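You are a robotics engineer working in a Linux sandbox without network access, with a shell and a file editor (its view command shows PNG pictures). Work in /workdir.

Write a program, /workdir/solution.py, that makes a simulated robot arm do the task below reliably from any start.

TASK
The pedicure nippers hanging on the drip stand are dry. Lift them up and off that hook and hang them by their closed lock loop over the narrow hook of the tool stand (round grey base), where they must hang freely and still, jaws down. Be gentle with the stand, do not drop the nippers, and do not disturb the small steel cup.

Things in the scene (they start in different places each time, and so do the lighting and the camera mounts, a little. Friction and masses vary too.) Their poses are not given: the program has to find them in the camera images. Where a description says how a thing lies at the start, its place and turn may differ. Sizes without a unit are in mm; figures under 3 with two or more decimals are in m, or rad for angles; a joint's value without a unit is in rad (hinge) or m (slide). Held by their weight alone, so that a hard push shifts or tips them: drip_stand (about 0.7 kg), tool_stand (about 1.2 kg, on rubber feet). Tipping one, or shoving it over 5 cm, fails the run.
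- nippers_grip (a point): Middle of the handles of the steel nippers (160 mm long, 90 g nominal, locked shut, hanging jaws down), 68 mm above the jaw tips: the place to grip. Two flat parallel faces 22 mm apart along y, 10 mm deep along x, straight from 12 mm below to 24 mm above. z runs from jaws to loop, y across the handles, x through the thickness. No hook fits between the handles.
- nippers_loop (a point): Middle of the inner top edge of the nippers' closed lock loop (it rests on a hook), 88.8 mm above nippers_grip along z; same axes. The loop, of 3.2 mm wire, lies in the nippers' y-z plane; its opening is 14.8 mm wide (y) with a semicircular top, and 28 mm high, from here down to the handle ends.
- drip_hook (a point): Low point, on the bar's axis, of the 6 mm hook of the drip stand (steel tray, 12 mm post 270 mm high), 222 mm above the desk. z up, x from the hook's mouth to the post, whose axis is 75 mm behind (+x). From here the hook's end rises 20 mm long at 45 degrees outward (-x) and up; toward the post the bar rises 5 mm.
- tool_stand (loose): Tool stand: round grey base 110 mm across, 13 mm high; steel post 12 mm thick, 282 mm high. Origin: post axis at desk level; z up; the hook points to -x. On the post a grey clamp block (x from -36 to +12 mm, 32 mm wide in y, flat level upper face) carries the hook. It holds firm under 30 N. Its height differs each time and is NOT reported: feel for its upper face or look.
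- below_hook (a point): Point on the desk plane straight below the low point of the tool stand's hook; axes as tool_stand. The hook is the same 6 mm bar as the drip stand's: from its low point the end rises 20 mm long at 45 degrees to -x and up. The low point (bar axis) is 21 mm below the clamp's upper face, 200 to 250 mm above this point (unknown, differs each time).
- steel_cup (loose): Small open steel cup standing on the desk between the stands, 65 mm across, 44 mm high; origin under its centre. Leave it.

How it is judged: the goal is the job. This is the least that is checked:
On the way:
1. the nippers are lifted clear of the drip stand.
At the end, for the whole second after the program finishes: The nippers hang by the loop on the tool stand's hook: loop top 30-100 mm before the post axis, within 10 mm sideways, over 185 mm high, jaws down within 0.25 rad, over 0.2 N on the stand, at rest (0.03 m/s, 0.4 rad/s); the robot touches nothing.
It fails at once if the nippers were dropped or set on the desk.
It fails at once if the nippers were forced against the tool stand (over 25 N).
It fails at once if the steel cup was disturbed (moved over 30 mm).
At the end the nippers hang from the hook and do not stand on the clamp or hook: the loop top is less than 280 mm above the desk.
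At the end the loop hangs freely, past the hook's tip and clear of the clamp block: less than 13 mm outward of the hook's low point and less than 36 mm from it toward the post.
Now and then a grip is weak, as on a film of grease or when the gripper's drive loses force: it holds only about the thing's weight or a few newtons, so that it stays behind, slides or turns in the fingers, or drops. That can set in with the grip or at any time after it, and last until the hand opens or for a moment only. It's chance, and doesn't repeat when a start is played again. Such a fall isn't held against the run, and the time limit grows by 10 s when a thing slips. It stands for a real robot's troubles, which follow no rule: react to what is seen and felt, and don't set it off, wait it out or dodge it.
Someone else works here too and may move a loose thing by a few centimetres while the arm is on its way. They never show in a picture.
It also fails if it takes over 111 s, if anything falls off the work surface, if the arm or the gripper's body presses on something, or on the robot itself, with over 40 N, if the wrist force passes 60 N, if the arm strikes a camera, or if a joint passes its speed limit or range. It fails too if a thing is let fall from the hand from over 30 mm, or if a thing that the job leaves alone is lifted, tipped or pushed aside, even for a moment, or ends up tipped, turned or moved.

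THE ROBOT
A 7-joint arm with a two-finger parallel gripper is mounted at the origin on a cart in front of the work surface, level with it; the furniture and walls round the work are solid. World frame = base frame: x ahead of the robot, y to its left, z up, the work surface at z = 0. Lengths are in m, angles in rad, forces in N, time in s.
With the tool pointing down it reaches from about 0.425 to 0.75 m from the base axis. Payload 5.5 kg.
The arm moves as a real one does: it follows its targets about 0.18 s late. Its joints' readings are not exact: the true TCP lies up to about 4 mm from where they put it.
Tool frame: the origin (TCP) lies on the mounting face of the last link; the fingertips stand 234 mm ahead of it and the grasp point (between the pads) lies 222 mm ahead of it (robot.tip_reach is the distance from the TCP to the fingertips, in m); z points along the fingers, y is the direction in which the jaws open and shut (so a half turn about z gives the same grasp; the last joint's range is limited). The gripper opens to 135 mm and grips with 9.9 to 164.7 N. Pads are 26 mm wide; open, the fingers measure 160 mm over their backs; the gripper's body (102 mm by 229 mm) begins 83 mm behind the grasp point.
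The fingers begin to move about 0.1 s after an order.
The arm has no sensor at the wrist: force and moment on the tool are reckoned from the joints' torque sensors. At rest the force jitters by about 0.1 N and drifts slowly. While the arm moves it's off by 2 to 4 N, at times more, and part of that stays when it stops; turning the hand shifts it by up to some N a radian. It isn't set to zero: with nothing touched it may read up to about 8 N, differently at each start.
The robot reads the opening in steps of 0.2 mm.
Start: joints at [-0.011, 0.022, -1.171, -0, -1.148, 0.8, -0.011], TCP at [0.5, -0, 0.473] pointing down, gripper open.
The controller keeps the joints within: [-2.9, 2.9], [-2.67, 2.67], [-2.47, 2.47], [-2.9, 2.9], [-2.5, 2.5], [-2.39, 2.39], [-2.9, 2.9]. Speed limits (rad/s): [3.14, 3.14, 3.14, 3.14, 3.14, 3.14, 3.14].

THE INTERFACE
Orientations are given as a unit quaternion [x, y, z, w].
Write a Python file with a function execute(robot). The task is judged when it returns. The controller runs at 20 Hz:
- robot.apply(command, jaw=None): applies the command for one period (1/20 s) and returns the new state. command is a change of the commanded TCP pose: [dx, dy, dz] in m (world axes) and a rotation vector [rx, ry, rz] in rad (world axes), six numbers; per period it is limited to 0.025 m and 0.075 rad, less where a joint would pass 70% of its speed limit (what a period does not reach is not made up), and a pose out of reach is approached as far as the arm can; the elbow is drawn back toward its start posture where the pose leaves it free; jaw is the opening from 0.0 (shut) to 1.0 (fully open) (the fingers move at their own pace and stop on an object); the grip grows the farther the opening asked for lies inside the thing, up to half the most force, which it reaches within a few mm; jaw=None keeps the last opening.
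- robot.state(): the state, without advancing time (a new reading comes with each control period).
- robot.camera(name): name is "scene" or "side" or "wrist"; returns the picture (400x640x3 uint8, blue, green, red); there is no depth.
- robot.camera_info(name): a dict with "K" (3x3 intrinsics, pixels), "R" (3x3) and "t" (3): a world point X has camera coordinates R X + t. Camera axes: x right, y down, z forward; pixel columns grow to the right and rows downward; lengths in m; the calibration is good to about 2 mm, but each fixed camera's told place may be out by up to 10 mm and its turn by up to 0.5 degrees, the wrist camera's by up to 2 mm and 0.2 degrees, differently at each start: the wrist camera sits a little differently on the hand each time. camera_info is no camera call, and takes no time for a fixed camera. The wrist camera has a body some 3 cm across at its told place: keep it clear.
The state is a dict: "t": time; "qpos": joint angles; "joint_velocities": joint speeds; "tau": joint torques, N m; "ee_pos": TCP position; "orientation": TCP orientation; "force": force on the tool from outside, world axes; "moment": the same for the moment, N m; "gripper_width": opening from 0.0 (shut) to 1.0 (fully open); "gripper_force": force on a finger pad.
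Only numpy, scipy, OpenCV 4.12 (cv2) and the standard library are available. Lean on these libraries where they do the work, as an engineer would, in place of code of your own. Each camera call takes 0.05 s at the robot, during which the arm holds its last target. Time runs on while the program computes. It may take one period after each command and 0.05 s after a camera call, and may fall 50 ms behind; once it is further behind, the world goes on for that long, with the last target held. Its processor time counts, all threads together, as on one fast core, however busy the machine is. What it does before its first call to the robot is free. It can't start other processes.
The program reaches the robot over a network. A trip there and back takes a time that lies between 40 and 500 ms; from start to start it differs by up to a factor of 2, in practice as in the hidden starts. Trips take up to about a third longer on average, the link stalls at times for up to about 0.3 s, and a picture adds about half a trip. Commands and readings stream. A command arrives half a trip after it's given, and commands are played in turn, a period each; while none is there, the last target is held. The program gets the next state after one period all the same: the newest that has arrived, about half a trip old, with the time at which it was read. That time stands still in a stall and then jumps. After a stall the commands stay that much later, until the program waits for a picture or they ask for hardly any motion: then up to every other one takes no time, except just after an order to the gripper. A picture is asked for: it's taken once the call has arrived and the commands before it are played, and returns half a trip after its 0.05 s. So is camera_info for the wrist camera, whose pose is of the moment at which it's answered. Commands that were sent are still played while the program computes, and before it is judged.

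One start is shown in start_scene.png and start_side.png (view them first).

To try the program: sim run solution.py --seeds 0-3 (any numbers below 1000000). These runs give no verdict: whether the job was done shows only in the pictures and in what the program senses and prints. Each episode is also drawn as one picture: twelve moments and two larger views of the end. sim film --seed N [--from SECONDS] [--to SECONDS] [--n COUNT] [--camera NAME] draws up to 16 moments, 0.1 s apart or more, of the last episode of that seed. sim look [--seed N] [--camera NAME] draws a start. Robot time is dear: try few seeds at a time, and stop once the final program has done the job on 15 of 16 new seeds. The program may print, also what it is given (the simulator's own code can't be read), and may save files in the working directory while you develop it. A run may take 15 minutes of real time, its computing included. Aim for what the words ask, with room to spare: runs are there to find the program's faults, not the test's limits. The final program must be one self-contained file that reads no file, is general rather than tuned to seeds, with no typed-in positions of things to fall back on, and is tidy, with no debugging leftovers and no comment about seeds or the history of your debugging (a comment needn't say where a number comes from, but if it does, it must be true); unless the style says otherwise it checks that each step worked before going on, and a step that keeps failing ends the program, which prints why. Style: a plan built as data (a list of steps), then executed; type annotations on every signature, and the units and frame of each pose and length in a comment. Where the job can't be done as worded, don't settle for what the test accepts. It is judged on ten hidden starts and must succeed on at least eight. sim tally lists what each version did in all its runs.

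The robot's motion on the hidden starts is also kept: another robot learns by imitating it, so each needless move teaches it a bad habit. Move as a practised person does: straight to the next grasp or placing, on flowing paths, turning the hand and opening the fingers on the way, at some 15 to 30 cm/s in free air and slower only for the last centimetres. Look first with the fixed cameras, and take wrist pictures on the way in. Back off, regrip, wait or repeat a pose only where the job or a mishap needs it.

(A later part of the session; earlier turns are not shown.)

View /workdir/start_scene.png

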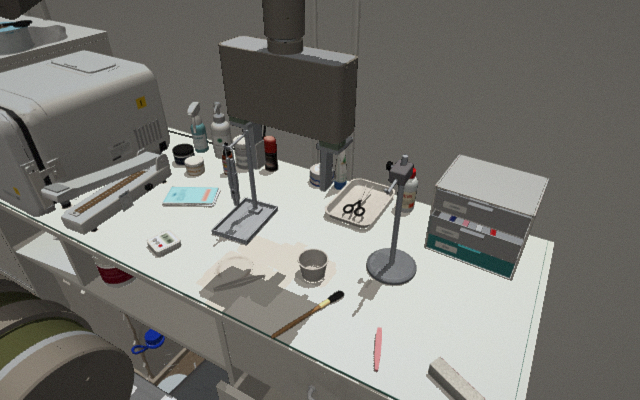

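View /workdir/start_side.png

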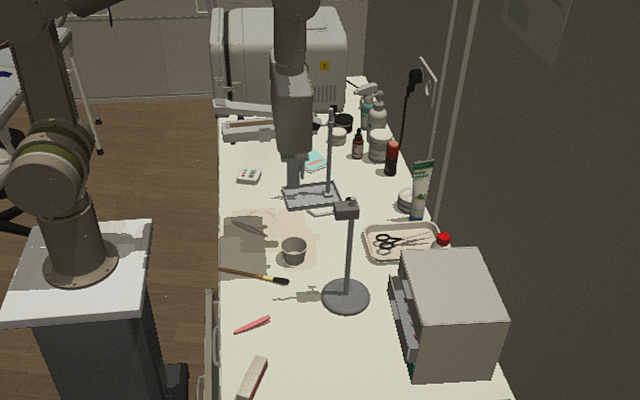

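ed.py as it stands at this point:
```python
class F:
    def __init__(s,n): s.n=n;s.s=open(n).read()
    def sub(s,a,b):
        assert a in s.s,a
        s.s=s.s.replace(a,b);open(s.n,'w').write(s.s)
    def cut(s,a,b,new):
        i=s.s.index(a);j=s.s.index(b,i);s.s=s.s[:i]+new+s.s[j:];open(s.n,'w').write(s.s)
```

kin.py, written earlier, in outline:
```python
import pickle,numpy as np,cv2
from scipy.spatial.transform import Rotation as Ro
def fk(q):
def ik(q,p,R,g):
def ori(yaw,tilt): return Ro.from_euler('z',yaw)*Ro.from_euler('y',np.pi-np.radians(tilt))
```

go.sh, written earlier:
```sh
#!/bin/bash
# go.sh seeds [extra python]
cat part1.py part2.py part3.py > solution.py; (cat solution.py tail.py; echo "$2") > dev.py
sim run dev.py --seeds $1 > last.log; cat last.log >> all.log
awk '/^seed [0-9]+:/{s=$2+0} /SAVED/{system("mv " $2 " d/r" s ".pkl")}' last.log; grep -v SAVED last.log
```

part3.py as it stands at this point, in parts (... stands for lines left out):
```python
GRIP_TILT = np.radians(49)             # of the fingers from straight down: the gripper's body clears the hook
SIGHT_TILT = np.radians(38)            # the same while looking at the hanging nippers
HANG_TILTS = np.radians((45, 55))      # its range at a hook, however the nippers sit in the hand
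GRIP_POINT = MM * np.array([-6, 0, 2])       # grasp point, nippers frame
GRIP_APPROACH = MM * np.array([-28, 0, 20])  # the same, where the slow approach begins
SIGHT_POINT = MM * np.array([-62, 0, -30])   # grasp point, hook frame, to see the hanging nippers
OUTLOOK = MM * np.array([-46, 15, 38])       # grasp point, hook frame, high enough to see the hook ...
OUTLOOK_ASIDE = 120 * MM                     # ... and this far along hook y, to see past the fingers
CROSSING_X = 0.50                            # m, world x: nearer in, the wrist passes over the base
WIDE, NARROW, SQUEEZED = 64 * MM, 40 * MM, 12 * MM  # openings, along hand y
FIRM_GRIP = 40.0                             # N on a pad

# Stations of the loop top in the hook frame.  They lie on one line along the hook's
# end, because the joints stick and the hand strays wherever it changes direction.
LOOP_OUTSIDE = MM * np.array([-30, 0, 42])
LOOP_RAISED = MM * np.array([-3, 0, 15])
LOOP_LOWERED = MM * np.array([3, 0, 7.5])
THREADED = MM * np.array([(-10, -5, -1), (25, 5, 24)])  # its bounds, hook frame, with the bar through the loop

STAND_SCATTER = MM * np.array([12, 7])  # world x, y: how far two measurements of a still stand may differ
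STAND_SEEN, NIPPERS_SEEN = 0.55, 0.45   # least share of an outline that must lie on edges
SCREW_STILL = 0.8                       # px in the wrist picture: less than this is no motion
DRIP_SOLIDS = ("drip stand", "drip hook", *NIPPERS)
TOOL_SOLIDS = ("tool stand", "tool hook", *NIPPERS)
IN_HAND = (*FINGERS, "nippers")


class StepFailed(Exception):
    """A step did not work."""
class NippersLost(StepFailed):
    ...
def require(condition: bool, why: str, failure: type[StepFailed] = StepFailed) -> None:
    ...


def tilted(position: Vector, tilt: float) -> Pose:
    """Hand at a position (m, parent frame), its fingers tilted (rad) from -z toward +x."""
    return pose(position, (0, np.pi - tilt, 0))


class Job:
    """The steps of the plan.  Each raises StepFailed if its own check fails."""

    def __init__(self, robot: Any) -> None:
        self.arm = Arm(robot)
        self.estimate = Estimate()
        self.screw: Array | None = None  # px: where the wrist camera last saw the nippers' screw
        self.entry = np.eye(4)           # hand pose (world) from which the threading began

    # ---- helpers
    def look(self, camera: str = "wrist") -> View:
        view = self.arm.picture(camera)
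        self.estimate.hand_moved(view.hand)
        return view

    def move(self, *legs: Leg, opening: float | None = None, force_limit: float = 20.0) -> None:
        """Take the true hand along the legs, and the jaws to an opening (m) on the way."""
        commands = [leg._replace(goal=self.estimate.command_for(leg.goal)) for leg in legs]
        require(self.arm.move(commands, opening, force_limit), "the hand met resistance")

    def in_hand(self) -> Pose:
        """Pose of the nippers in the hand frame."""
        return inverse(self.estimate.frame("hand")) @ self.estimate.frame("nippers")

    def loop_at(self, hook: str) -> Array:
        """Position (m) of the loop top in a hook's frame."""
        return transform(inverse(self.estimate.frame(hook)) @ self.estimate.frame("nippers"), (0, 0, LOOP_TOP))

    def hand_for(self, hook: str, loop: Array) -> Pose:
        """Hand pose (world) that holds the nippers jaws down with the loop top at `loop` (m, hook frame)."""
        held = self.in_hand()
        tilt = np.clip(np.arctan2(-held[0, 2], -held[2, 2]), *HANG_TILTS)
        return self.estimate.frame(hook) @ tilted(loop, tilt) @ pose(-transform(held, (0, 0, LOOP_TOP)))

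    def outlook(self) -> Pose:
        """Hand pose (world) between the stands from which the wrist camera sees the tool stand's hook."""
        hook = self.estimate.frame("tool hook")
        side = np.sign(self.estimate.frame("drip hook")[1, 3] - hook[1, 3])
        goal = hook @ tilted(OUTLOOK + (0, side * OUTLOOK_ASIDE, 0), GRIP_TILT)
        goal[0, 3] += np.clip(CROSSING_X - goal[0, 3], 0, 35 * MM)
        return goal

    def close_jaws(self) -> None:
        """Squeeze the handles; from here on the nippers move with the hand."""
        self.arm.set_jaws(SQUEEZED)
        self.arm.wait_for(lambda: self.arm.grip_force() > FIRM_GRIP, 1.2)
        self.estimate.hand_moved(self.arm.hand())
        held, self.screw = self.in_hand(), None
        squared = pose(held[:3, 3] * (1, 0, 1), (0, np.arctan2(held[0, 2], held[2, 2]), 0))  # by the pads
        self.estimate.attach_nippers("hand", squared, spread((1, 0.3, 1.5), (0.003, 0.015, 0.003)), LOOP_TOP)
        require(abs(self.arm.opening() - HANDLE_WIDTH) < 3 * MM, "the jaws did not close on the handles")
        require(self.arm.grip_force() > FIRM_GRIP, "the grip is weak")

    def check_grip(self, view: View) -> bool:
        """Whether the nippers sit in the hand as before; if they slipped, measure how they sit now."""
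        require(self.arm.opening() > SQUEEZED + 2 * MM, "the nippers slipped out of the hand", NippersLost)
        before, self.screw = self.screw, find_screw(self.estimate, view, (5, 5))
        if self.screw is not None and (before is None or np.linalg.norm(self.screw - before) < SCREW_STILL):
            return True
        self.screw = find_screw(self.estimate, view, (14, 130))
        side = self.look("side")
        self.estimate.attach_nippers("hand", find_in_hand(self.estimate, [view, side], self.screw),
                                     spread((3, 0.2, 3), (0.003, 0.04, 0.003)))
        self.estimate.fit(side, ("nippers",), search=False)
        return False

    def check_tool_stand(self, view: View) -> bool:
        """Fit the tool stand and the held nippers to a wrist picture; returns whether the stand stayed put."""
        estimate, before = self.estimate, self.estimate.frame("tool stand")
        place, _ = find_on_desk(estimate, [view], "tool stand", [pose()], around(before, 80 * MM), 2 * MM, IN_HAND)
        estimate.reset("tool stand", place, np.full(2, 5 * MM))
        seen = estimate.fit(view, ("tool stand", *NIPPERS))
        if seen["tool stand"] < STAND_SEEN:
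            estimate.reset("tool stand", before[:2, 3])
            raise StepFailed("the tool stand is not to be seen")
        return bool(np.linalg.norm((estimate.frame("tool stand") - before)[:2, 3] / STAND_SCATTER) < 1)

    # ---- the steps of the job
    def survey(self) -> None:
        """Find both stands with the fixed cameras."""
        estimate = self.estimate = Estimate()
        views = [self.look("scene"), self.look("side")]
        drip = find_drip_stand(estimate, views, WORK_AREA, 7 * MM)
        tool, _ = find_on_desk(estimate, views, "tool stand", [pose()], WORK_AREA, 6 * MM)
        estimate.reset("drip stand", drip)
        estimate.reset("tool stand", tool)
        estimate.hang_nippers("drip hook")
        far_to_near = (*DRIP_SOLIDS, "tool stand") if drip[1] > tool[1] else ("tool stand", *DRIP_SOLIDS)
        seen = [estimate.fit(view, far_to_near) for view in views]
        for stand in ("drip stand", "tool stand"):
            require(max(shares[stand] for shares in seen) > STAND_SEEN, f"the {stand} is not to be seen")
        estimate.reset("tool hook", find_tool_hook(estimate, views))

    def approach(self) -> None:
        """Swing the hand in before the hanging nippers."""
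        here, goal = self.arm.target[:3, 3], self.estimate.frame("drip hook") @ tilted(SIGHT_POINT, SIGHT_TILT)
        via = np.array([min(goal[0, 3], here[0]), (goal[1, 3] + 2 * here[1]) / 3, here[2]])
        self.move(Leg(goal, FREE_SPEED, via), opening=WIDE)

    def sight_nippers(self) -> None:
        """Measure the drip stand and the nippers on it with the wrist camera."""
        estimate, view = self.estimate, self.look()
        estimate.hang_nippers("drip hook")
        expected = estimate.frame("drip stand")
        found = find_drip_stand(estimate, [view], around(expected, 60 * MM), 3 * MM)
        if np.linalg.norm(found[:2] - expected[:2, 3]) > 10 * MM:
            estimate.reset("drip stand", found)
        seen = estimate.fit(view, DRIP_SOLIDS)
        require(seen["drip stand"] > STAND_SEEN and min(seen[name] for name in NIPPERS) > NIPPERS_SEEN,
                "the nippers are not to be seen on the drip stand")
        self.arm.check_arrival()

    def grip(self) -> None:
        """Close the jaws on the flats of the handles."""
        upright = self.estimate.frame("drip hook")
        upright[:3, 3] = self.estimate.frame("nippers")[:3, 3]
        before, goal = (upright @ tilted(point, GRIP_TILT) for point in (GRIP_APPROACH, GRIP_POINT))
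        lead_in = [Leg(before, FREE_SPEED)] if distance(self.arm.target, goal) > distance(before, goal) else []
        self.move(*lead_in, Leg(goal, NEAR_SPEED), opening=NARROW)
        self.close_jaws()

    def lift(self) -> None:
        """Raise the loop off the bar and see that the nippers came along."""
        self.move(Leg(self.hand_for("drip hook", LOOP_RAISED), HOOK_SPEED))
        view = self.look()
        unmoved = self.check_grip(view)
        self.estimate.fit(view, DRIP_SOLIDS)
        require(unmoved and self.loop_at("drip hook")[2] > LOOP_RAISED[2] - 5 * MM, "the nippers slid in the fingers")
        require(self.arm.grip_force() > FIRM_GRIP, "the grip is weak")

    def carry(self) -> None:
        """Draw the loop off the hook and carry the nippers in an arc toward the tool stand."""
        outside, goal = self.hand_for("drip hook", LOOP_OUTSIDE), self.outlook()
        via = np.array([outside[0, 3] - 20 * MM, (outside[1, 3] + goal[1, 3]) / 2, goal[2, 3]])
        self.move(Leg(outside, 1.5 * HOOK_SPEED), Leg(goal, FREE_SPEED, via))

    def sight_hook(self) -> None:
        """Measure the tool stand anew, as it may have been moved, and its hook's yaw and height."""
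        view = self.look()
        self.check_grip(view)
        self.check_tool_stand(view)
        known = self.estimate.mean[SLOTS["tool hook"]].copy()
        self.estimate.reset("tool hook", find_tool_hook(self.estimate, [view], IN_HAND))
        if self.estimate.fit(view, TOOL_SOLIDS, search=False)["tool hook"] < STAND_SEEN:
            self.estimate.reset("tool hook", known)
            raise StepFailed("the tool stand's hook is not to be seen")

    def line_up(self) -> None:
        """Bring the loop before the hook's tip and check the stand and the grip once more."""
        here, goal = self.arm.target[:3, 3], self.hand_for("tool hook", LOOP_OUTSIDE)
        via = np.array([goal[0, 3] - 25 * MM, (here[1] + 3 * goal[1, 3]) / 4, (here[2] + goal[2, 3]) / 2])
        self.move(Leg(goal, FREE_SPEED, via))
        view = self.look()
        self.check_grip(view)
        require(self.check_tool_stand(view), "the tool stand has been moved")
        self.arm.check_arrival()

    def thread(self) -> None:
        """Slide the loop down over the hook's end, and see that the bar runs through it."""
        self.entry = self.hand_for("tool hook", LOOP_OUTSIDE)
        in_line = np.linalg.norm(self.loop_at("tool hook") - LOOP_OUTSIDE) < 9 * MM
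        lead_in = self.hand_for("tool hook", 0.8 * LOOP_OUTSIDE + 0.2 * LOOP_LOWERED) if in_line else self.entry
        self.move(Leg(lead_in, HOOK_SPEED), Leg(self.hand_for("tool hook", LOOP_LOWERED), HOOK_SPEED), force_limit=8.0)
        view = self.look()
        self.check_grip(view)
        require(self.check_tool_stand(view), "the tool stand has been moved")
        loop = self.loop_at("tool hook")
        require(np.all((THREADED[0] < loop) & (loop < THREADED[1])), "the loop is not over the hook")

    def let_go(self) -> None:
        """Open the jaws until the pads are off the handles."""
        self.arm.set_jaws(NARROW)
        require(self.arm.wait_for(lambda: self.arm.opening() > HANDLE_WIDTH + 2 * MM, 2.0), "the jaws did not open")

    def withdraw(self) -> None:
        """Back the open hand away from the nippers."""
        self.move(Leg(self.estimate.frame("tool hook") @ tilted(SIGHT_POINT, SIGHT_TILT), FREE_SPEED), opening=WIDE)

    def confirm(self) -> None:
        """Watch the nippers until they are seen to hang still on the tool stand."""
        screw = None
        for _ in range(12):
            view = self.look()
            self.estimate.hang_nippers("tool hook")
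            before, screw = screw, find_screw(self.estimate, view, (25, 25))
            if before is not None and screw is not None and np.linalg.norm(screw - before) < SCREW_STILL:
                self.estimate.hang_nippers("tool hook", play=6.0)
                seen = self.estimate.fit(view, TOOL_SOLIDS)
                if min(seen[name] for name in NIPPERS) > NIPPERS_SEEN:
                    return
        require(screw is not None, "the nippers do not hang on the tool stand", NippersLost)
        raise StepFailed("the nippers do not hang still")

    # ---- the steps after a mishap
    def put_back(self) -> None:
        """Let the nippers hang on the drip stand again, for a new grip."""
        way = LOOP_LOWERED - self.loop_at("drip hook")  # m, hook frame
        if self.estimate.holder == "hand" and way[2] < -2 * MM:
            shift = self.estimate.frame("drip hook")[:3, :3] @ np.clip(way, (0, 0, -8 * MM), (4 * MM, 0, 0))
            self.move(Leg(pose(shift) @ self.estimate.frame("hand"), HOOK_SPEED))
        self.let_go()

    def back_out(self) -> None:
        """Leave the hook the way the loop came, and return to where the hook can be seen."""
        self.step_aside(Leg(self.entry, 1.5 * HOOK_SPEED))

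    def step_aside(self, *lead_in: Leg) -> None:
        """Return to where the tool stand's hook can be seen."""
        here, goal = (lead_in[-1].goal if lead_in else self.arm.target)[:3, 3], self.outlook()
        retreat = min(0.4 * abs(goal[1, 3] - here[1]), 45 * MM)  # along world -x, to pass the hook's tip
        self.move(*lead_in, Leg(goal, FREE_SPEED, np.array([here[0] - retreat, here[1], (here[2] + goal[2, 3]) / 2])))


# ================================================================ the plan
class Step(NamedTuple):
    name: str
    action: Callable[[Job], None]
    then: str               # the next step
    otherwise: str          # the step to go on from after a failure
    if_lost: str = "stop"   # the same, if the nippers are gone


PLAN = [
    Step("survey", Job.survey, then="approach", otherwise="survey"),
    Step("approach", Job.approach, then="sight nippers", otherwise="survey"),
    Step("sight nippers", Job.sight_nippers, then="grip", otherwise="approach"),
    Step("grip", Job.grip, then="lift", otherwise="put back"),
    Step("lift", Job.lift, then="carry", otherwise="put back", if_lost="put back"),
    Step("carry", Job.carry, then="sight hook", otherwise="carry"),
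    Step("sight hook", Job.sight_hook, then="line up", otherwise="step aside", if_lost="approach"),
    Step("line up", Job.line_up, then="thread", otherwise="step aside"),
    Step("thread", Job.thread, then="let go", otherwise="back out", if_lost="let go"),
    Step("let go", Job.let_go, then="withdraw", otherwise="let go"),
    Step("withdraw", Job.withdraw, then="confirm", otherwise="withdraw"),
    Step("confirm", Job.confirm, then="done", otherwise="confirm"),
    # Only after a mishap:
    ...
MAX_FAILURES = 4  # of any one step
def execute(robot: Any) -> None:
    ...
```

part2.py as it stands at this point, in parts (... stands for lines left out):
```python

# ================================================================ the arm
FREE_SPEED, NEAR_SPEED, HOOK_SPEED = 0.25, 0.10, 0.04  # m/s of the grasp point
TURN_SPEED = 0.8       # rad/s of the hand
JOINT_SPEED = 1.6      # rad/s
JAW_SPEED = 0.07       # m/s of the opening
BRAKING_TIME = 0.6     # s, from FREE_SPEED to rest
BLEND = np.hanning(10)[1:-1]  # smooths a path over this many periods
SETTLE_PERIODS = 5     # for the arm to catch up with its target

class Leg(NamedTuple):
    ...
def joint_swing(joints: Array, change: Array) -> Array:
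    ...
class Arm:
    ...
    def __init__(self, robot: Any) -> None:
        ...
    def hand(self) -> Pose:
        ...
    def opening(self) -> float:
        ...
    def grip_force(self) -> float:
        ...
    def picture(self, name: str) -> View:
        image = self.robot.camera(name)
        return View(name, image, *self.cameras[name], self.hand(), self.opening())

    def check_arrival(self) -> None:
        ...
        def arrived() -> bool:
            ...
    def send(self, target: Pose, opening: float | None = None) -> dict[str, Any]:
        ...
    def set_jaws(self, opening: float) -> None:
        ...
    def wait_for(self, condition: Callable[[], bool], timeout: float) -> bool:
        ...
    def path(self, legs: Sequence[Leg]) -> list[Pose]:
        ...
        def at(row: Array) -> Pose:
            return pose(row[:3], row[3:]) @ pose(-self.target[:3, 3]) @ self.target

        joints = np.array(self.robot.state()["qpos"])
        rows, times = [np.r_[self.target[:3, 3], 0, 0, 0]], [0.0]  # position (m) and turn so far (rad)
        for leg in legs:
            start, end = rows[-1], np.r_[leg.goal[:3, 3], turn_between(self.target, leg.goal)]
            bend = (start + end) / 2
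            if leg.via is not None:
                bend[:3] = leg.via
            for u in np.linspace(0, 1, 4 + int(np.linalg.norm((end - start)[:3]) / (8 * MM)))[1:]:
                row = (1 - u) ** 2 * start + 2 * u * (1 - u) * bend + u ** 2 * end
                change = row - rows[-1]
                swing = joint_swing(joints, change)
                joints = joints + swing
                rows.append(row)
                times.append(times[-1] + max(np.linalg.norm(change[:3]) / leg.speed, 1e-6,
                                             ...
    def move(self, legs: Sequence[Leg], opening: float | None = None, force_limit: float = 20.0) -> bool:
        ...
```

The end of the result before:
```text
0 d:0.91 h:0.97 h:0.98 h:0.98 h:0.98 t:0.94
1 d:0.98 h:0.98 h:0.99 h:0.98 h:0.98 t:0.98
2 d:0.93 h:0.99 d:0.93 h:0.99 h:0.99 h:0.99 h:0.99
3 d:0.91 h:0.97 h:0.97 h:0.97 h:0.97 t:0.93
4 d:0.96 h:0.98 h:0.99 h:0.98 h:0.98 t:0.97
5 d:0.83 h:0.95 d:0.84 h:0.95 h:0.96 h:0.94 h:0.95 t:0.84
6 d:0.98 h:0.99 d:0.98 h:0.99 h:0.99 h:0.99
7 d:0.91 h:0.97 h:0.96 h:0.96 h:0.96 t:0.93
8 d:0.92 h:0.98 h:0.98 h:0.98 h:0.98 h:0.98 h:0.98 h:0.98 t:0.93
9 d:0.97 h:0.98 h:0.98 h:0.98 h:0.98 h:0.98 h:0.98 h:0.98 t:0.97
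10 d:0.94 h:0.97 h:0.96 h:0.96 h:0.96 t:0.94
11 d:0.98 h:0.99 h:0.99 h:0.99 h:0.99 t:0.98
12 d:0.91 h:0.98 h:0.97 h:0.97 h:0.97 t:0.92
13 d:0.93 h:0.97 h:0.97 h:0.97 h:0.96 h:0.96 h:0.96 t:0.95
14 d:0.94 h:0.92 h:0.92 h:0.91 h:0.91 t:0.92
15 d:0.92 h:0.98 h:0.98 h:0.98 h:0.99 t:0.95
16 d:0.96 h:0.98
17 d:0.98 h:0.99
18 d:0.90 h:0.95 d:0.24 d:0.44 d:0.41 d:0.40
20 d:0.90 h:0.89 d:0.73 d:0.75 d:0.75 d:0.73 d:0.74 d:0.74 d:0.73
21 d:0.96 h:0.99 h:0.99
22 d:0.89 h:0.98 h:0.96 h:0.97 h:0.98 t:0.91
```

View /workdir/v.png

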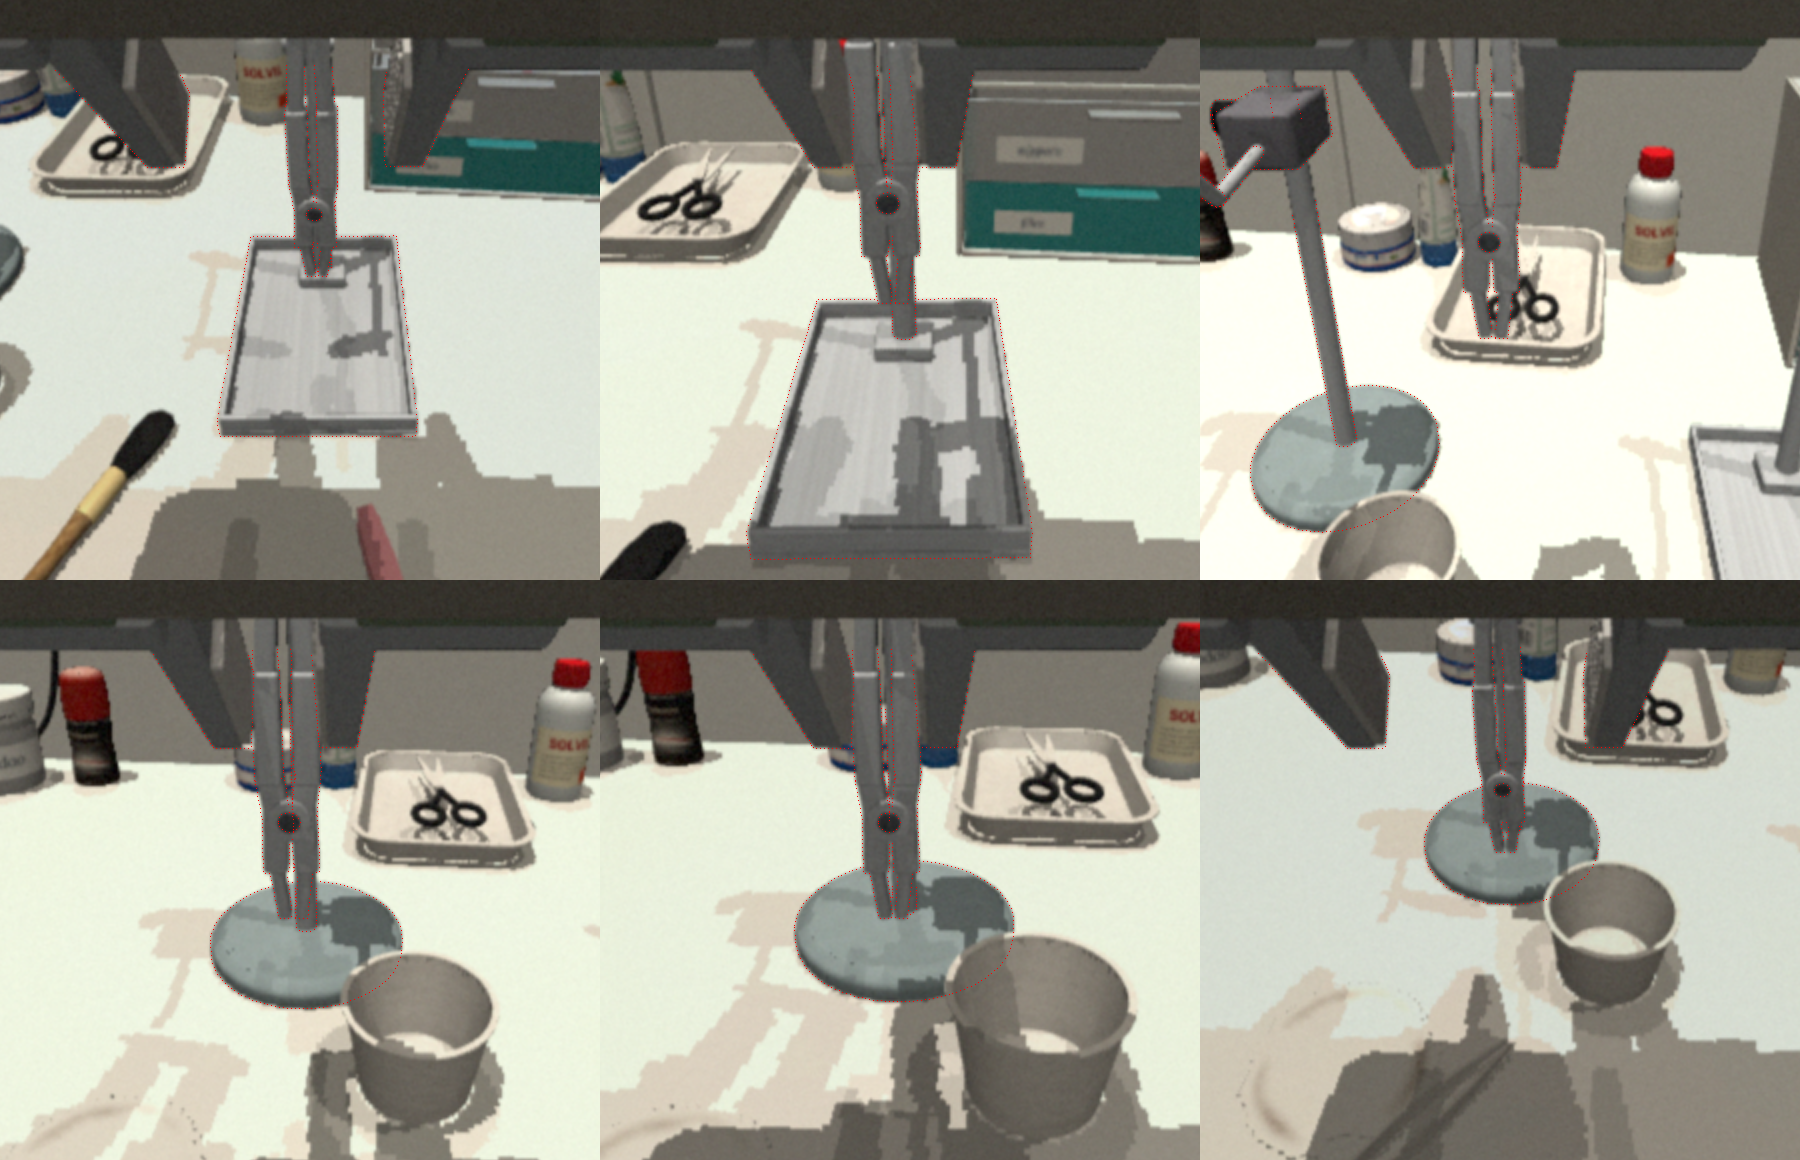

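```bash
cd /workdir; python3 - <<'E'
from ed import F
f=F('part3.py')
f.sub("STAND_SEEN, NIPPERS_SEEN = 0.55, 0.45   # least share","STAND_SEEN, NIPPERS_SEEN, SCREW_SEEN = 0.55, 0.45, 0.72  # least share")
f.sub("class Job:",'''def nippers_seen(shares: dict[str, float]) -> bool:
    return shares["nippers"] > NIPPERS_SEEN and shares["screw"] > SCREW_SEEN


class Job:''')
f.sub('''min(seen[name] for name in NIPPERS) > NIPPERS_SEEN,
                "the nippers are not to be seen on the drip stand")''','''nippers_seen(seen), "no nippers are seen on the drip stand")''')
f.cut("        screw = None\n","\n    # ---- the steps after a mishap",'''        track = []  # px: the screw in the latest pictures
        for _ in range(20):
            view = self.look()
            self.estimate.hang_nippers("tool hook", play=6.0)
            screw = find_screw(self.estimate, view, (15, 25))
            track = [] if screw is None else track[-2:] + [screw]
            still = len(track) == 3 and np.ptp(track, axis=0).max() < SWING_STILL
            if still and nippers_seen(self.estimate.fit(view, TOOL_SOLIDS)):
                return
        raise StepFailed("the nippers are not seen hanging still on the tool stand")
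''')
f.sub('then="done", otherwise="confirm"','then="done", otherwise="stop"')
f.cut("SCREW_STILL = ","DRIP_SOLIDS =","SCREW_STILL, SWING_STILL = 0.8, 1.2     # px in the wrist picture: less motion is no slip, and no swing\n")
f.sub("        self.arm.wait_for(lambda: self.arm.grip_force() > FIRM_GRIP, 1.2)\n","        self.arm.wait_for(lambda: self.arm.opening() < HANDLE_WIDTH + 1 * MM, 1.5)\n        self.arm.wait_for(lambda: self.arm.grip_force() > FIRM_GRIP, 0.4)  # the force builds up\n")
f.sub('''known = self.estimate.mean[SLOTS["tool hook"]].copy()''','''yaw, height = self.estimate.mean[SLOTS["tool hook"]]''')
f.sub('''self.estimate.reset("tool hook", known)''','''self.estimate.reset("tool hook", (yaw, height + 20 * MM))  # look from higher up next''')
f.sub('''    then: str               # the next step
    otherwise: str          # the step to go on from after a failure''','''    then: str               # the next step, or "done"
    otherwise: str          # the step to go on from after a failure, or "stop"''')
f=F('part2.py')
f.sub('''        return View(name, image,''','''        if distance(self.hand(), self.target) > 15 * MM:
            self.check_arrival()
            image = self.robot.camera(name)
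        return View(name, image,''')
E
cat > emu.py <<'E'
import kin
exec(''.join(open(f).read() for f in ('part1.py','part2.py','part3.py')))
np.set_printoptions(suppress=True,precision=2,linewidth=200)
class R:
    def __init__(s): s.q=kin.Q0.copy();s.p,s.R=kin.fk(s.q)[:2];s.log=[]
    def state(s): p,Rm=kin.fk(s.q)[:2];return dict(ee_pos=p,orientation=Rotation.from_matrix(Rm).as_quat(),qpos=s.q,force=np.zeros(3),gripper_width=.16,gripper_force=80)
    def camera_info(s,n): return dict(K=np.eye(3),R=np.eye(3),t=np.zeros(3))
    def apply(s,c,jaw):
        s.p=s.p+c[:3];s.R=pose(turn=c[3:])[:3,:3]@s.R;q=kin.ik(s.q,s.p,s.R,.01);s.log.append((abs(q-s.q).max()*20,np.linalg.norm(kin.fk(q)[0]-s.p)*1e3,np.linalg.norm(c[:3])*20,np.linalg.norm(c[3:])*20,*abs(q)));s.q=q;return s.state()
class Skip(Exception):pass
for d,t in [((.54,.12,-.15),(.56,-.14,.15,.2)),((.54,.05,.15),(.56,-.22,-.15,.25)),((.54,-.22,.15),(.53,.06,.15,.2)),((.54,-.22,.15),(.53,.06,-.15,.25)),((.54,-.05,-.15),(.55,.22,-.15,.2)),((.54,.25,-.15),(.53,-.2,.15,.2)),((.6,-.2,0),(.55,.04,.1,.2))]:
    r=R();j=Job(r);e=j.estimate;e.reset('drip stand',d);e.reset('tool stand',t[:2]);e.reset('tool hook',t[2:]);e.hang_nippers('drip hook')
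    def look(*a): e.hand_moved(j.arm.hand());raise Skip
    j.look=look
    for f in (j.approach,j.grip,j.lift,j.carry,j.line_up,j.thread,j.back_out,j.line_up,j.thread,j.withdraw):
        try:f()
        except Skip:pass
    print(d,t,len(r.log)/20,np.max(r.log,0))
E
python3 emu.py
```

```text
(0.54, 0.12, -0.15) (0.56, -0.14, 0.15, 0.2) 18.75 [4.06 0.69 0.38 0.8  1.49 1.41 2.47 0.91 1.56 0.8  1.48]
(0.54, 0.05, 0.15) (0.56, -0.22, -0.15, 0.25) 18.85 [ 1.66 21.69  0.35  0.8   1.35  1.49  2.47  0.78  1.84  0.8   1.06]
(0.54, -0.22, 0.15) (0.53, 0.06, 0.15, 0.2) 18.5 [ 49.74 272.23   0.37   0.68   2.9    2.67   2.47   2.9    2.5    2.39   1.63]
(0.54, -0.22, 0.15) (0.53, 0.06, -0.15, 0.25) 17.75 [1.74 0.   0.37 0.68 1.78 2.28 2.46 1.35 2.01 0.8  1.63]
(0.54, -0.05, -0.15) (0.55, 0.22, -0.15, 0.2) 17.6 [ 1.54 25.85  0.35  0.8   1.42  1.42  2.47  0.89  1.69  0.8   1.64]
(0.54, 0.25, -0.15) (0.53, -0.2, 0.15, 0.2) 19.4 [12.82  0.02  0.36  0.67  1.64  1.43  2.4   0.92  2.1   0.8   1.73]
(0.6, -0.2, 0) (0.55, 0.04, 0.1, 0.2) 18.25 [ 82.77 351.97   0.33   0.8    2.9    2.67   2.47   2.9    2.5    2.18   2.9 ]
```

```bash
cd /workdir; python3 - <<'E'
from ed import F
f=F('part3.py')
f.sub("def nippers_seen",'''def reachable(frame: Pose, point: Vector, tilt: float, carried: Vector = (0, 0, 0),
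              give: float = np.radians(12)) -> Pose:
    """Hand pose (world) that puts `carried` (m, hand frame) at `point` (m, in `frame`) with a tilt (rad).

    The tilt gives way, by up to `give` rad, where the wrist would come too near the base's axis.
    """
    for angle in np.linspace(tilt, tilt - give, 25):
        hand = frame @ tilted(point, angle) @ pose(np.negative(carried))
        if np.hypot(*transform(hand, -LINKS[-1])[:2]) > WRIST_RADIUS:
            break
    return hand


def nippers_seen''')
f.sub("self.estimate.frame(hook) @ tilted(loop, tilt) @ pose(-transform(held, (0, 0, LOOP_TOP)))","reachable(self.estimate.frame(hook), loop, tilt, transform(held, (0, 0, LOOP_TOP)))")
f.cut("        goal = hook @ tilted(OUTLOOK","\n    def close_jaws",'''        point = OUTLOOK + (0, side * OUTLOOK_ASIDE, 0)
        point[0] += np.clip(CROSSING_X - transform(hook, point)[0], 0, 35 * MM)
        return reachable(hook, point, GRIP_TILT)
''')
f.sub("WIDE, NARROW, SQUEEZED =","WRIST_RADIUS = 0.185                         # m, level, from the base's axis to the last wrist bend\nWIDE, NARROW, SQUEEZED =")
f.sub("before, goal = (upright @ tilted(point, GRIP_TILT) for point in (GRIP_APPROACH, GRIP_POINT))","before = reachable(upright, GRIP_APPROACH, GRIP_TILT)\n        goal = reachable(upright, GRIP_POINT, GRIP_TILT, give=np.radians(3))")
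f.sub('self.estimate.frame("drip hook") @ tilted(SIGHT_POINT, SIGHT_TILT)','reachable(self.estimate.frame("drip hook"), SIGHT_POINT, SIGHT_TILT)')
f.sub('        self.move(Leg(self.estimate.frame("tool hook") @ tilted(SIGHT_POINT, SIGHT_TILT), FREE','        goal = reachable(self.estimate.frame("tool hook"), SIGHT_POINT, SIGHT_TILT)\n        self.move(Leg(goal, FREE')
f=F('part2.py')
f.cut("                times.append(times[-1] + max(","        braking =",'''                tcp_shift = transform(at(row) - at(rows[-2]), (0, 0, -GRASP_REACH))
                times.append(times[-1] + max(np.linalg.norm(change[:3]) / leg.speed,
                                             np.linalg.norm(tcp_shift) / TCP_SPEED,
                                             np.linalg.norm(change[3:]) / TURN_SPEED,
                                             np.abs(swing).max() / JOINT_SPEED, 1e-6))
''')
f.sub("TURN_SPEED = 0.8","TCP_SPEED = 0.30       # m/s\nTURN_SPEED = 0.8")
E
python3 emu.py; ./go.sh 100-107 | cut -c1-175
```

```text
(0.54, 0.12, -0.15) (0.56, -0.14, 0.15, 0.2) 18.95 [1.8  0.73 0.3  0.67 1.41 1.31 2.47 0.86 1.46 0.8  1.47]
(0.54, 0.05, 0.15) (0.56, -0.22, -0.15, 0.25) 18.45 [1.65 0.64 0.3  0.74 1.24 1.3  2.47 0.71 1.43 0.8  0.95]
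(0.54, -0.22, 0.15) (0.53, 0.06, 0.15, 0.2) 19.2 [1.83 0.   0.3  0.67 1.52 1.41 2.4  0.9  1.78 0.8  1.63]
(0.54, -0.22, 0.15) (0.53, 0.06, -0.15, 0.25) 19.7 [1.68 6.54 0.3  0.67 1.48 1.17 2.47 0.86 1.47 0.8  1.63]
(0.54, -0.05, -0.15) (0.55, 0.22, -0.15, 0.2) 17.7 [1.63 2.31 0.3  0.74 1.39 1.26 2.47 0.85 1.45 0.8  1.54]
(0.54, 0.25, -0.15) (0.53, -0.2, 0.15, 0.2) 19.3 [6.42 0.   0.3  0.67 1.59 1.38 2.36 0.87 1.71 0.8  1.67]
(0.6, -0.2, 0) (0.55, 0.04, 0.1, 0.2) 18.7 [1.78 0.   0.3  0.75 1.2  1.33 2.46 0.8  1.54 0.8  1.26]
seed 100: ran (20.84 s, 0.81 s of it while the program computed)
  peaks (forces smoothed over 0.04 s; joint_speed as a share of its limit): {'wrist_N': 5.56, 'joint_speed': 0.54}
  printed:
    3.8 wrist drip hook 0.86 0.00 0.80 1.00 0.84 0.94 loop [1.5 0.  3.2] -> [2.2 0.1 3.2] nip [ 1.1  0.2  0.   1.  -4.5 14. ] [ 615.4 -118.4  120.   226. ]
       screw [345.4 210.4] 7.5 wrist hand 0.98 0.00 0.67 1.00 0.65 0.68 loop [-2.8  0.1 15.8] -> [-5.8 -0.8 15.8] nip [ 0.9  0.  -0.   0.3 -7.8  0. ] [ 616.9 -118.3  120.   22
       screw [345.4 210.6] 11.1 wrist hand 0.90 0.95 1.00 0.68 0.86 loop [-21.3 143.  126.3] -> [-20.6 141.  127.2] nip [ 1.   0.  -0.1  0.3 -7.7 -0.1] [ 618.  -123.1  120.   
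    11.1 wrist hand 0.94 0.79 0.95 1.00 0.69 0.84 loop [-20.6 141.  129.2] -> [-19.8 141.9 128.4] nip [ 1.   0.  -0.2  0.2 -8.  -0.2] [ 618.3 -123.2  128.5  225. ]
       screw [345.4 210.6] 13.3 wrist hand 0.94 0.73 1.00 0.62 0.83 loop [-21.8  -0.5  40.4] -> [-26.6  -2.   42.8] nip [ 1.1  0.  -0.2  0.5 -8.5 -0.2] [ 613.9 -121.9  128.3  
       screw [345.3 210.4] 15.8 wrist hand 0.89 0.69 1.00 0.63 0.67 loop [ 3.2 -0.2  8. ] -> [ 1.5 -0.1  8.2] nip [ 1.2  0.  -0.2  0.7 -8.7 -0.2] [ 615.1 -121.8  128.4  225. ]
       screw [339.7 203.9]    screw [338.3 204.3]    screw [338.4 204.4]    screw [338.4 204.3] 19.3 wrist tool hook 0.91 0.00 0.80 1.00 0.96 0.92 loop [1.5 0.  3.2] -> [4.8 0
    The nippers hang still on the tool stand.
    off [0.  0.  0.9 0.8 0.9 1.  0.7 0.6 0.6 0.6 0.6] qmax [1.2 1.1 2.3 0.9 1.4 0.8 1.5]
seed 101: ran (25.07 s, 1.02 s of it while the program computed)
  peaks (forces smoothed over 0.04 s; joint_speed as a share of its limit): {'wrist_N': 7.2, 'joint_speed': 0.51}
  printed:
    3.5 wrist drip hook 0.98 0.00 0.77 1.00 0.95 0.83 loop [1.5 0.  3.2] -> [1.4 0.2 3.2] nip [-0.5  0.1 -0.  -0.4  4.5  7.9] [665.6 151.1 -60.  216. ]
       screw [346.3 208.8] 7.0 wrist hand 0.96 0.00 0.79 1.00 0.68 0.71 loop [-2.8 -0.1 15.7] -> [-1.9 -0.3 15.7] nip [ 0.1  0.  -0.6  0.8 -0.8 -0. ] [665.6 151.  -60.  216. ]
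    Step 'lift': the grip is weak; going on with 'put back'.
    9.2 wrist drip hook 0.96 0.00 0.89 1.00 0.97 0.98 loop [1.5 0.  3.2] -> [1.9 0.2 3.2] nip [  1.    0.6   0.    4.5  -7.7 -18.5] [665.6 151.1 -60.  216. ]
       screw [346.4 210.6] 12.1 wrist hand 0.92 0.00 0.72 1.00 0.63 0.75 loop [-2.8 -0.2 15.6] -> [-2.8 -0.2 15.5] nip [ 0.4  0.1  0.1  1.1 -2.8 -0.2] [665.7 151.1 -60.  216. 
       screw [346.4 210.6] 15.4 wrist hand 0.92 0.95 1.00 0.64 0.79 loop [ -45.6 -107.2  126.6] -> [ -43.3 -108.6  125.2] nip [ 0.3  0.1  0.1  1.3 -1.5 -0.4] [670.3 153.8 -60.
    15.4 wrist hand 0.99 0.85 0.94 1.00 0.64 0.79 loop [ -46.5 -105.   123.2] -> [ -45.7 -106.1  122.5] nip [ 0.3  0.1  0.2  1.3 -1.4 -0.6] [670.3 153.9 -37.2 218.5]
       screw [346.6 210.4] 17.4 wrist hand 0.94 0.77 1.00 0.66 0.73 loop [-32.7  -0.1  43.6] -> [-30.1  -1.5  42.9] nip [ 0.3  0.1  0.1  1.6 -0.9 -0.8] [670.5 154.9 -37.2 218.
       screw [346.6 210.7] 19.9 wrist hand 0.95 0.79 1.00 0.64 0.81 loop [5.  2.2 8.4] -> [3.9 0.8 8.7] nip [ 0.3  0.1  0.2  1.6 -0.6 -0.9] [669.5 153.8 -37.4 218.5]
       screw [337.6 202.2]    screw [338.9 202.1]    screw [337.7 202.1]    screw [338.2 202.2]    screw [338.3 202.1] 23.6 wrist tool hook 0.97 0.00 0.76 1.00 0.86 0.83 loop 
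    The nippers hang still on the tool stand.
    WEAK 6.3-8.0 n=27 F=11.6
    off [0.  0.  0.8 0.8 1.  0.7 2.8 0.9 0.9 0.7 0.8 0.8 0.8 0.8] qmax [1.  1.1 2.4 0.7 1.4 0.8 1.1]
seed 102: ran (29.23 s, 1.05 s of it while the program computed)
  peaks (forces smoothed over 0.04 s; joint_speed as a share of its limit): {'wrist_N': 6.5, 'joint_speed': 0.51}; upsets: ['tool_stand was moved 26 mm at 11.6 s']
  printed:
    3.6 wrist drip hook 0.87 0.00 0.80 1.00 0.88 0.95 loop [1.5 0.  3.2] -> [ 1.6 -0.   3.3] nip [ 0.4 -0.1  0.1 -0.5 -2.8 14.2] [ 636.8 -168.5    0.   208. ]
       screw [345.8 206.2] 7.2 wrist hand 0.93 0.00 0.74 1.00 0.62 0.97 loop [-2.9  0.  15.8] -> [-1.3  0.5 15.5] nip [-0.3  0.3 -0.   1.9  3.  -0. ] [ 636.8 -168.5    0.   20
       screw [345.8 206.3] 10.6 wrist hand 0.91 0.97 1.00 0.59 0.97 loop [-46.6 129.7 126.7] -> [-47.3 128.3 128.5] nip [-0.5  0.3  0.   2.   4.4  0.1] [ 643.2 -161.8    0.   
    10.6 wrist hand 0.95 0.78 0.97 1.00 0.59 0.98 loop [-43.4 131.9 128.5] -> [-44.5 131.6 129.2] nip [-0.5  0.3  0.   2.1  4.7  0.2] [ 643.7 -161.9   26.6  207.8]
       screw [345.8 206.2] 12.9 wrist hand 0.87 0.52 1.00 0.64 1.00 loop [ 4.1 -1.6 39.8] -> [ 5.8 -1.8 40.9] nip [-0.5  0.3  0.   2.1  5.5  0.1] [ 608.6 -159.9   26.2  208. ]
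    Step 'line up': the tool stand has been moved; going on with 'step aside'.
       screw [345.8 206.3] 15.1 wrist hand 0.92 0.97 1.00 0.62 0.98 loop [-34.2 137.1 125.4] -> [-31.4 134.  124.3] nip [-0.5  0.3  0.   2.4  5.7  0.2] [ 616.4 -160.1   26.2  
    15.1 wrist hand 0.95 0.81 0.97 1.00 0.62 0.98 loop [  4.1 155.7 124.3] -> [  2.3 154.9 123.8] nip [-0.5  0.3  0.   2.5  5.9  0.3] [ 616.6 -160.   259.9  208.5]
       screw [345.9 206.2] 17.5 wrist hand 0.87 0.76 1.00 0.64 0.95 loop [-19.   -1.2  43.2] -> [-20.1  -2.3  44.9] nip [-0.5  0.3  0.1  2.6  6.8  0.3] [ 605.5 -159.1  259.5  
       screw [345.8 206.2] 20.2 wrist hand 0.84 0.74 1.00 0.60 0.92 loop [3.6 0.8 7.6] -> [ 3.4 -0.1  8.7] nip [-0.6  0.3  0.1  2.7  7.7  0.3] [ 605.7 -160.4  259.3  208.7]
       screw [339.2 202.3]    screw [340.7 198.6]    screw [338.7 202.1]    screw [339.2 201.2]    screw [340.3 199.4]    screw [338.3 202.6]    screw [340.1 199.9]    screw [
    The nippers hang still on the tool stand.
    off [0.  0.  0.7 0.8 1.5 1.  2.7 1.2 1.2 0.9 0.8 0.8 0.8 0.8 0.8 0.8 0.8 0.8 0.8 0.8 0.8 0.8 0.8] qmax [1.2 1.1 2.3 0.9 1.4 0.8 1.6]
seed 103: ran (24.86 s, 0.76 s of it while the program computed)
  peaks (forces smoothed over 0.04 s; joint_speed as a share of its limit): {'wrist_N': 2.61, 'joint_speed': 0.48}; upsets: ['tool_stand was moved 18 mm at 1.8 s']
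  printed:
    3.9 wrist drip hook 0.99 0.00 0.76 1.00 0.91 0.91 loop [ 1.5 -0.   3.2] -> [1.3 0.1 3.2] nip [-0.7  0.2 -0.   0.2  6.   8.6] [533.3  30.4  60.  204. ]
       screw [347.1 207.7] 7.2 wrist hand 0.96 0.00 0.77 1.00 0.67 0.71 loop [-2.8 -0.1 15. ] -> [-3.9 -0.3 14.6] nip [ 0.9 -0.1 -1.1 -0.5 -8.5  0. ] [534.4  30.5  60.  204. ]
       screw [346.9 207.6] 10.3 wrist hand 0.90 0.90 1.00 0.69 0.68 loop [ -1.5 -82.9 122.4] -> [ -0.6 -83.9 123.5] nip [ 0.8 -0.1 -1.3 -0.8 -7.2 -0.1] [535.7   8.9  60.  204.
    10.3 wrist hand 0.95 0.77 0.91 1.00 0.72 0.68 loop [ -0.6 -83.9 123.5] -> [ -0.4 -84.9 124.3] nip [ 0.8 -0.1 -1.4 -0.9 -7.1 -0.3] [536.1   9.1  50.8 203.1]
       screw [347.3 207.7] 12.6 wrist hand 0.98 0.86 1.00 0.73 0.89 loop [-34.    0.6  40.5] -> [-32.7   1.5  40.1] nip [ 0.9 -0.1 -1.4 -1.  -7.4 -0.5] [539.2   8.4  50.8 203.
       screw [347.1 207.6] 15.1 wrist hand 0.91 0.93 1.00 0.72 0.65 loop [ 3.6 -0.2  9.6] -> [ 4.2 -1.   9.5] nip [ 1.  -0.1 -1.5 -0.9 -8.6 -0.5] [538.8   8.7  50.8 203.1]
       screw [339.1 205.2]    screw [338.6 218.3]    screw [340.1 207.3]    screw [338.3 212.9]    screw [339.1 217.3]    screw [340.2 203.3]    screw [338.9 216.7]    screw [
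    off [0.  0.  0.4 0.3 0.9 0.3 2.2 2.1 0.6 0.3 0.5 1.3 1.3 1.3 1.3 1.3 1.3 1.3 1.3 1.3 1.3 1.3 1.3 1.3 1.3 1.3 1.3] qmax [1.4 1.3 2.4 0.9 1.6 0.8 1.6]
seed 104: ran (20.19 s, 0.78 s of it while the program computed)
  peaks (forces smoothed over 0.04 s; joint_speed as a share of its limit): {'wrist_N': 2.49, 'joint_speed': 0.52}
  printed:
    3.7 wrist drip hook 0.99 0.00 0.65 1.00 0.95 0.80 loop [ 1.5 -0.   3.2] -> [1.9 0.1 3.3] nip [ 0.8  0.   0.1 -0.6 -4.4 32.6] [ 579.8 -191.   -30.   214. ]
       screw [345.1 209.6] 7.2 wrist hand 0.89 0.00 0.69 1.00 0.59 0.94 loop [-2.8  0.1 15.8] -> [-2.6  0.  15.5] nip [ 0.2  0.1  0.   0.5 -1.3  0.2] [ 579.8 -191.   -30.   21
       screw [345.1 209.7] 10.6 wrist hand 0.90 0.96 1.00 0.60 0.95 loop [-16.2 141.3 126.3] -> [-15.2 139.  126.7] nip [ 0.   0.1  0.1  0.3 -0.3  0.3] [ 588.8 -195.5  -30.   
    10.6 wrist hand 0.95 0.79 0.95 1.00 0.60 0.95 loop [-15.2 139.  128.7] -> [-13.6 139.8 127.8] nip [-0.   0.1  0.2  0.2  0.2  0.4] [ 588.8 -195.4  -19.   213.2]
       screw [345.1 209.6] 13.0 wrist hand 0.99 0.61 1.00 0.64 0.98 loop [-22.4  -3.   40.2] -> [-26.8  -3.6  43.4] nip [-0.1  0.1  0.2  0.   1.1  0.4] [ 584.  -191.2  -19.4  
       screw [345.1 209.6] 15.4 wrist hand 0.92 0.80 1.00 0.64 0.97 loop [1.1 3.7 7.8] -> [2.  2.1 7.6] nip [-0.2  0.1  0.3 -0.1  2.1  0.4] [ 585.4 -194.3  -19.6  213.3]
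       screw [337.8 202.6]    screw [337.9 203.7]    screw [338.8 203.4] 18.7 wrist tool hook 0.92 0.00 0.77 1.00 0.89 0.95 loop [1.5 0.  3.2] -> [3.2 0.1 3.3] nip [ 1.7  0.8 
    The nippers hang still on the tool stand.
    off [0.  0.  0.6 0.8 0.9 1.8 0.7 0.5 0.8 0.4] qmax [1.2 1.1 2.4 0.8 1.4 0.8 1.2]
seed 105: ran (25.13 s, 0.93 s of it while the program computed)
  peaks (forces smoothed over 0.04 s; joint_speed as a share of its limit): {'wrist_N': 2.81, 'joint_speed': 0.51}; upsets: ['tool_stand was moved 29 mm at 12.0 s']
  printed:
    3.4 wrist drip hook 0.96 0.00 0.77 1.00 0.93 0.91 loop [1.5 0.  3.2] -> [1.6 0.2 3.3] nip [ 0.2  0.2  0.1 -0.2 -1.6 -4.8] [ 590.2 -228.7    0.   226. ]
       screw [348.8 206.9] 6.8 wrist hand 0.96 0.00 0.73 1.00 0.67 0.93 loop [-2.8  0.  15.8] -> [-3.  -0.8 15.6] nip [ 0.7 -0.1 -0.2 -0.3 -6.1 -0.2] [ 590.4 -228.4    0.   22
       screw [348.8 207.1] 10.3 wrist hand 0.89 0.97 1.00 0.68 0.92 loop [ -7.2 140.  127.1] -> [ -8.6 138.7 128. ] nip [ 0.7 -0.  -0.2 -0.5 -6.5 -0.6] [ 589.4 -231.7    0.   
    10.3 wrist hand 0.95 0.80 0.98 1.00 0.67 0.92 loop [ -4.4 141.1 130. ] -> [ -6.9 140.1 129.3] nip [ 0.7 -0.  -0.2 -0.7 -7.  -0.9] [ 589.7 -231.8   15.4  224.7]
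       screw [348.8 207.1] 12.7 wrist hand 0.91 0.89 1.00 0.62 0.97 loop [-47.7 -20.   42.2] -> [-50.3 -19.5  43.8] nip [ 0.7  0.  -0.3 -1.  -7.2 -1.2] [ 609.5 -212.2   15.2  
    Step 'line up': the tool stand has been moved; going on with 'step aside'.
       screw [348.8 206.9] 14.9 wrist hand 0.89 0.97 1.00 0.65 0.93 loop [-31.2 138.5 125. ] -> [-28.7 134.6 124.4] nip [ 0.7  0.  -0.3 -0.9 -7.3 -1.6] [ 613.5 -213.7   15.3  
    14.9 wrist hand 0.96 0.79 0.97 1.00 0.65 0.93 loop [-30.7 133.  125.1] -> [-28.3 134.6 124.1] nip [ 0.7  0.  -0.3 -1.  -7.3 -1.9] [ 613.4 -213.5   17.4  225. ]
       screw [348.8 206.9] 17.0 wrist hand 0.90 0.88 1.00 0.64 0.95 loop [-22.3   0.6  42.2] -> [-26.7  -1.5  44.1] nip [ 0.7  0.1 -0.3 -0.9 -7.8 -2.2] [ 608.8 -212.3   17.2  
       screw [348.8 206.8] 19.4 wrist hand 0.91 0.67 1.00 0.68 0.94 loop [3.2 0.  8.2] -> [ 2.3 -1.4  8.8] nip [ 0.8  0.1 -0.3 -0.8 -7.9 -2.3] [ 609.4 -211.2   17.1  225.2]
       screw [341.8 199.9]    screw [340.1 199.3]    screw [342.4 199.3]    screw [339.8 199.7]    screw [341.8 199.3]    screw [340.9 199.8]    screw [340.8 199.6] 23.6 wrist
    The nippers hang still on the tool stand.
    off [0.  0.  0.7 0.8 1.8 1.2 3.3 0.5 0.8 0.9 0.8 0.8 0.8 0.8 0.8 0.8] qmax [1.3 1.1 2.4 0.8 1.4 0.8 1.3]
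seed 106: ran (18.97 s, 0.81 s of it while the program computed)
  peaks (forces smoothed over 0.04 s; joint_speed as a share of its limit): {'wrist_N': 5.73, 'joint_speed': 0.5}
  printed:
    3.4 wrist drip hook 0.95 0.00 0.83 1.00 0.97 0.94 loop [1.5 0.  3.2] -> [1.5 0.2 3.2] nip [-0.1 -0.   0.  -2.5  0.6 34.5] [668.8 121.  -60.  220. ]
       screw [345.4 206.1] 6.9 wrist hand 0.93 0.00 0.80 1.00 0.62 0.74 loop [-2.8  0.  15.6] -> [-2.8 -0.1 15.6] nip [ 0.5  0.  -0.9 -0.4 -5.5  0.2] [669.3 121.  -60.  220. ]
       screw [345.6 206.2] 10.2 wrist hand 0.91 0.95 1.00 0.65 0.74 loop [ -43.8 -107.2  122.4] -> [ -42.5 -108.7  122.1] nip [ 0.3 -0.  -0.9 -1.  -2.7  0.5] [672.5 123.9 -60.
    10.2 wrist hand 0.97 0.89 0.94 1.00 0.65 0.76 loop [ -39.2 -112.2  122.1] -> [ -40.1 -112.4  121.6] nip [ 0.2 -0.  -0.9 -1.3 -1.4  0.7] [672.9 124.2 -88.1 219.9]
       screw [346.3 206.1] 12.2 wrist hand 0.90 0.71 1.00 0.67 0.68 loop [-32.2  -0.1  42.4] -> [-30.9  -0.8  42. ] nip [ 0.2  0.  -0.9 -1.2 -0.9  0.6] [674.  124.8 -88.  219.
       screw [346.3 206.1] 14.7 wrist hand 0.90 0.74 1.00 0.67 0.77 loop [3.1 0.  8.2] -> [ 3.4 -0.2  8.1] nip [ 0.2  0.  -0.9 -1.1 -1.1  0.4] [673.7 124.9 -87.9 219.9]
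       screw [337.7 203.1]    screw [337.6 202.9]    screw [337.4 203.1] 17.5 wrist tool hook 0.95 0.00 0.81 1.00 0.97 0.94 loop [1.5 0.  3.2] -> [ 5.9 -0.   3.3] nip [ 4.7  0
    The nippers hang still on the tool stand.
    WEAK 10.3-14.2 n=69 F=31.2
    off [0.  0.  0.7 0.7 0.7 0.9 0.6 0.8 0.8 0.8] qmax [0.9 0.9 2.3 0.8 1.2 0.8 1.1]
seed 107: ran (20.27 s, 0.77 s of it while the program computed)
  peaks (forces smoothed over 0.04 s; joint_speed as a share of its limit): {'wrist_N': 2.71, 'joint_speed': 0.51}
  printed:
    3.7 wrist drip hook 0.95 0.00 0.95 1.00 0.97 0.83 loop [1.5 0.  3.2] -> [2.1 0.2 3.4] nip [  1.2  -0.3   0.2  -4.7  -7.4 -49.7] [ 605.5 -243.   150.   216. ]
       screw [347.4 209.7] 7.4 wrist hand 0.97 0.00 0.84 1.00 0.68 0.70 loop [-2.8 -0.1 15.7] -> [-1.1 -0.3 13.8] nip [ 0.3  0.2  1.2  1.1 -2.2 -0.2] [ 605.5 -243.   150.   21
       screw [347.4 209.7] 10.9 wrist hand 0.88 0.95 1.00 0.62 0.69 loop [-10.2 136.6 127.6] -> [-13.6 136.2 130. ] nip [-0.5  0.1  1.6  0.2  4.  -0.5] [ 611.7 -242.8  150.   
    10.9 wrist hand 0.93 0.82 0.95 1.00 0.62 0.69 loop [-13.6 136.2 130. ] -> [-14.3 136.3 130.8] nip [-0.8  0.1  1.8 -0.3  6.3 -0.8] [ 612.1 -242.8  149.6  215.8]
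       screw [347.4 209.7] 13.2 wrist hand 0.95 0.82 1.00 0.67 0.70 loop [-20.7  -0.2  41.3] -> [-28.8  -2.7  43.6] nip [-0.9  0.1  1.9 -0.   6.9 -1. ] [ 609.8 -242.3  149.4  
       screw [347.4 209.7] 15.6 wrist hand 0.92 0.85 1.00 0.68 0.69 loop [ 3.2 -0.6  7.7] -> [ 2.3 -0.5  8.4] nip [-0.9  0.1  1.9  0.   7.3 -1.1] [ 610.3 -242.3  149.4  215.8]
       screw [339.8 199.8]    screw [339.3 200.1]    screw [339.3 200.2] 18.8 wrist tool hook 0.93 0.00 0.88 1.00 0.96 0.92 loop [1.5 0.  3.2] -> [1.9 0.  3.3] nip [ 0.3  0.3 
    The nippers hang still on the tool stand.
    off [0.  0.  0.7 0.8 0.9 1.9 0.8 0.9 0.8 0.8] qmax [1.3 1.1 2.4 0.9 1.3 0.8 1.5]
seed 100 drawn, picture: /workdir/pics/film_51_100.png
seed 101 drawn, picture: /workdir/pics/film_51_101.png
seed 102 drawn, picture: /workdir/pics/film_51_102.png
seed 103 drawn, picture: /workdir/pics/film_51_103.png
seed 104 drawn, picture: /workdir/pics/film_51_104.png
seed 105 drawn, picture: /workdir/pics/film_51_105.png
seed 106 drawn, picture: /workdir/pics/film_51_106.png
seed 107 drawn, picture: /workdir/pics/film_51_107.png
8 run
```

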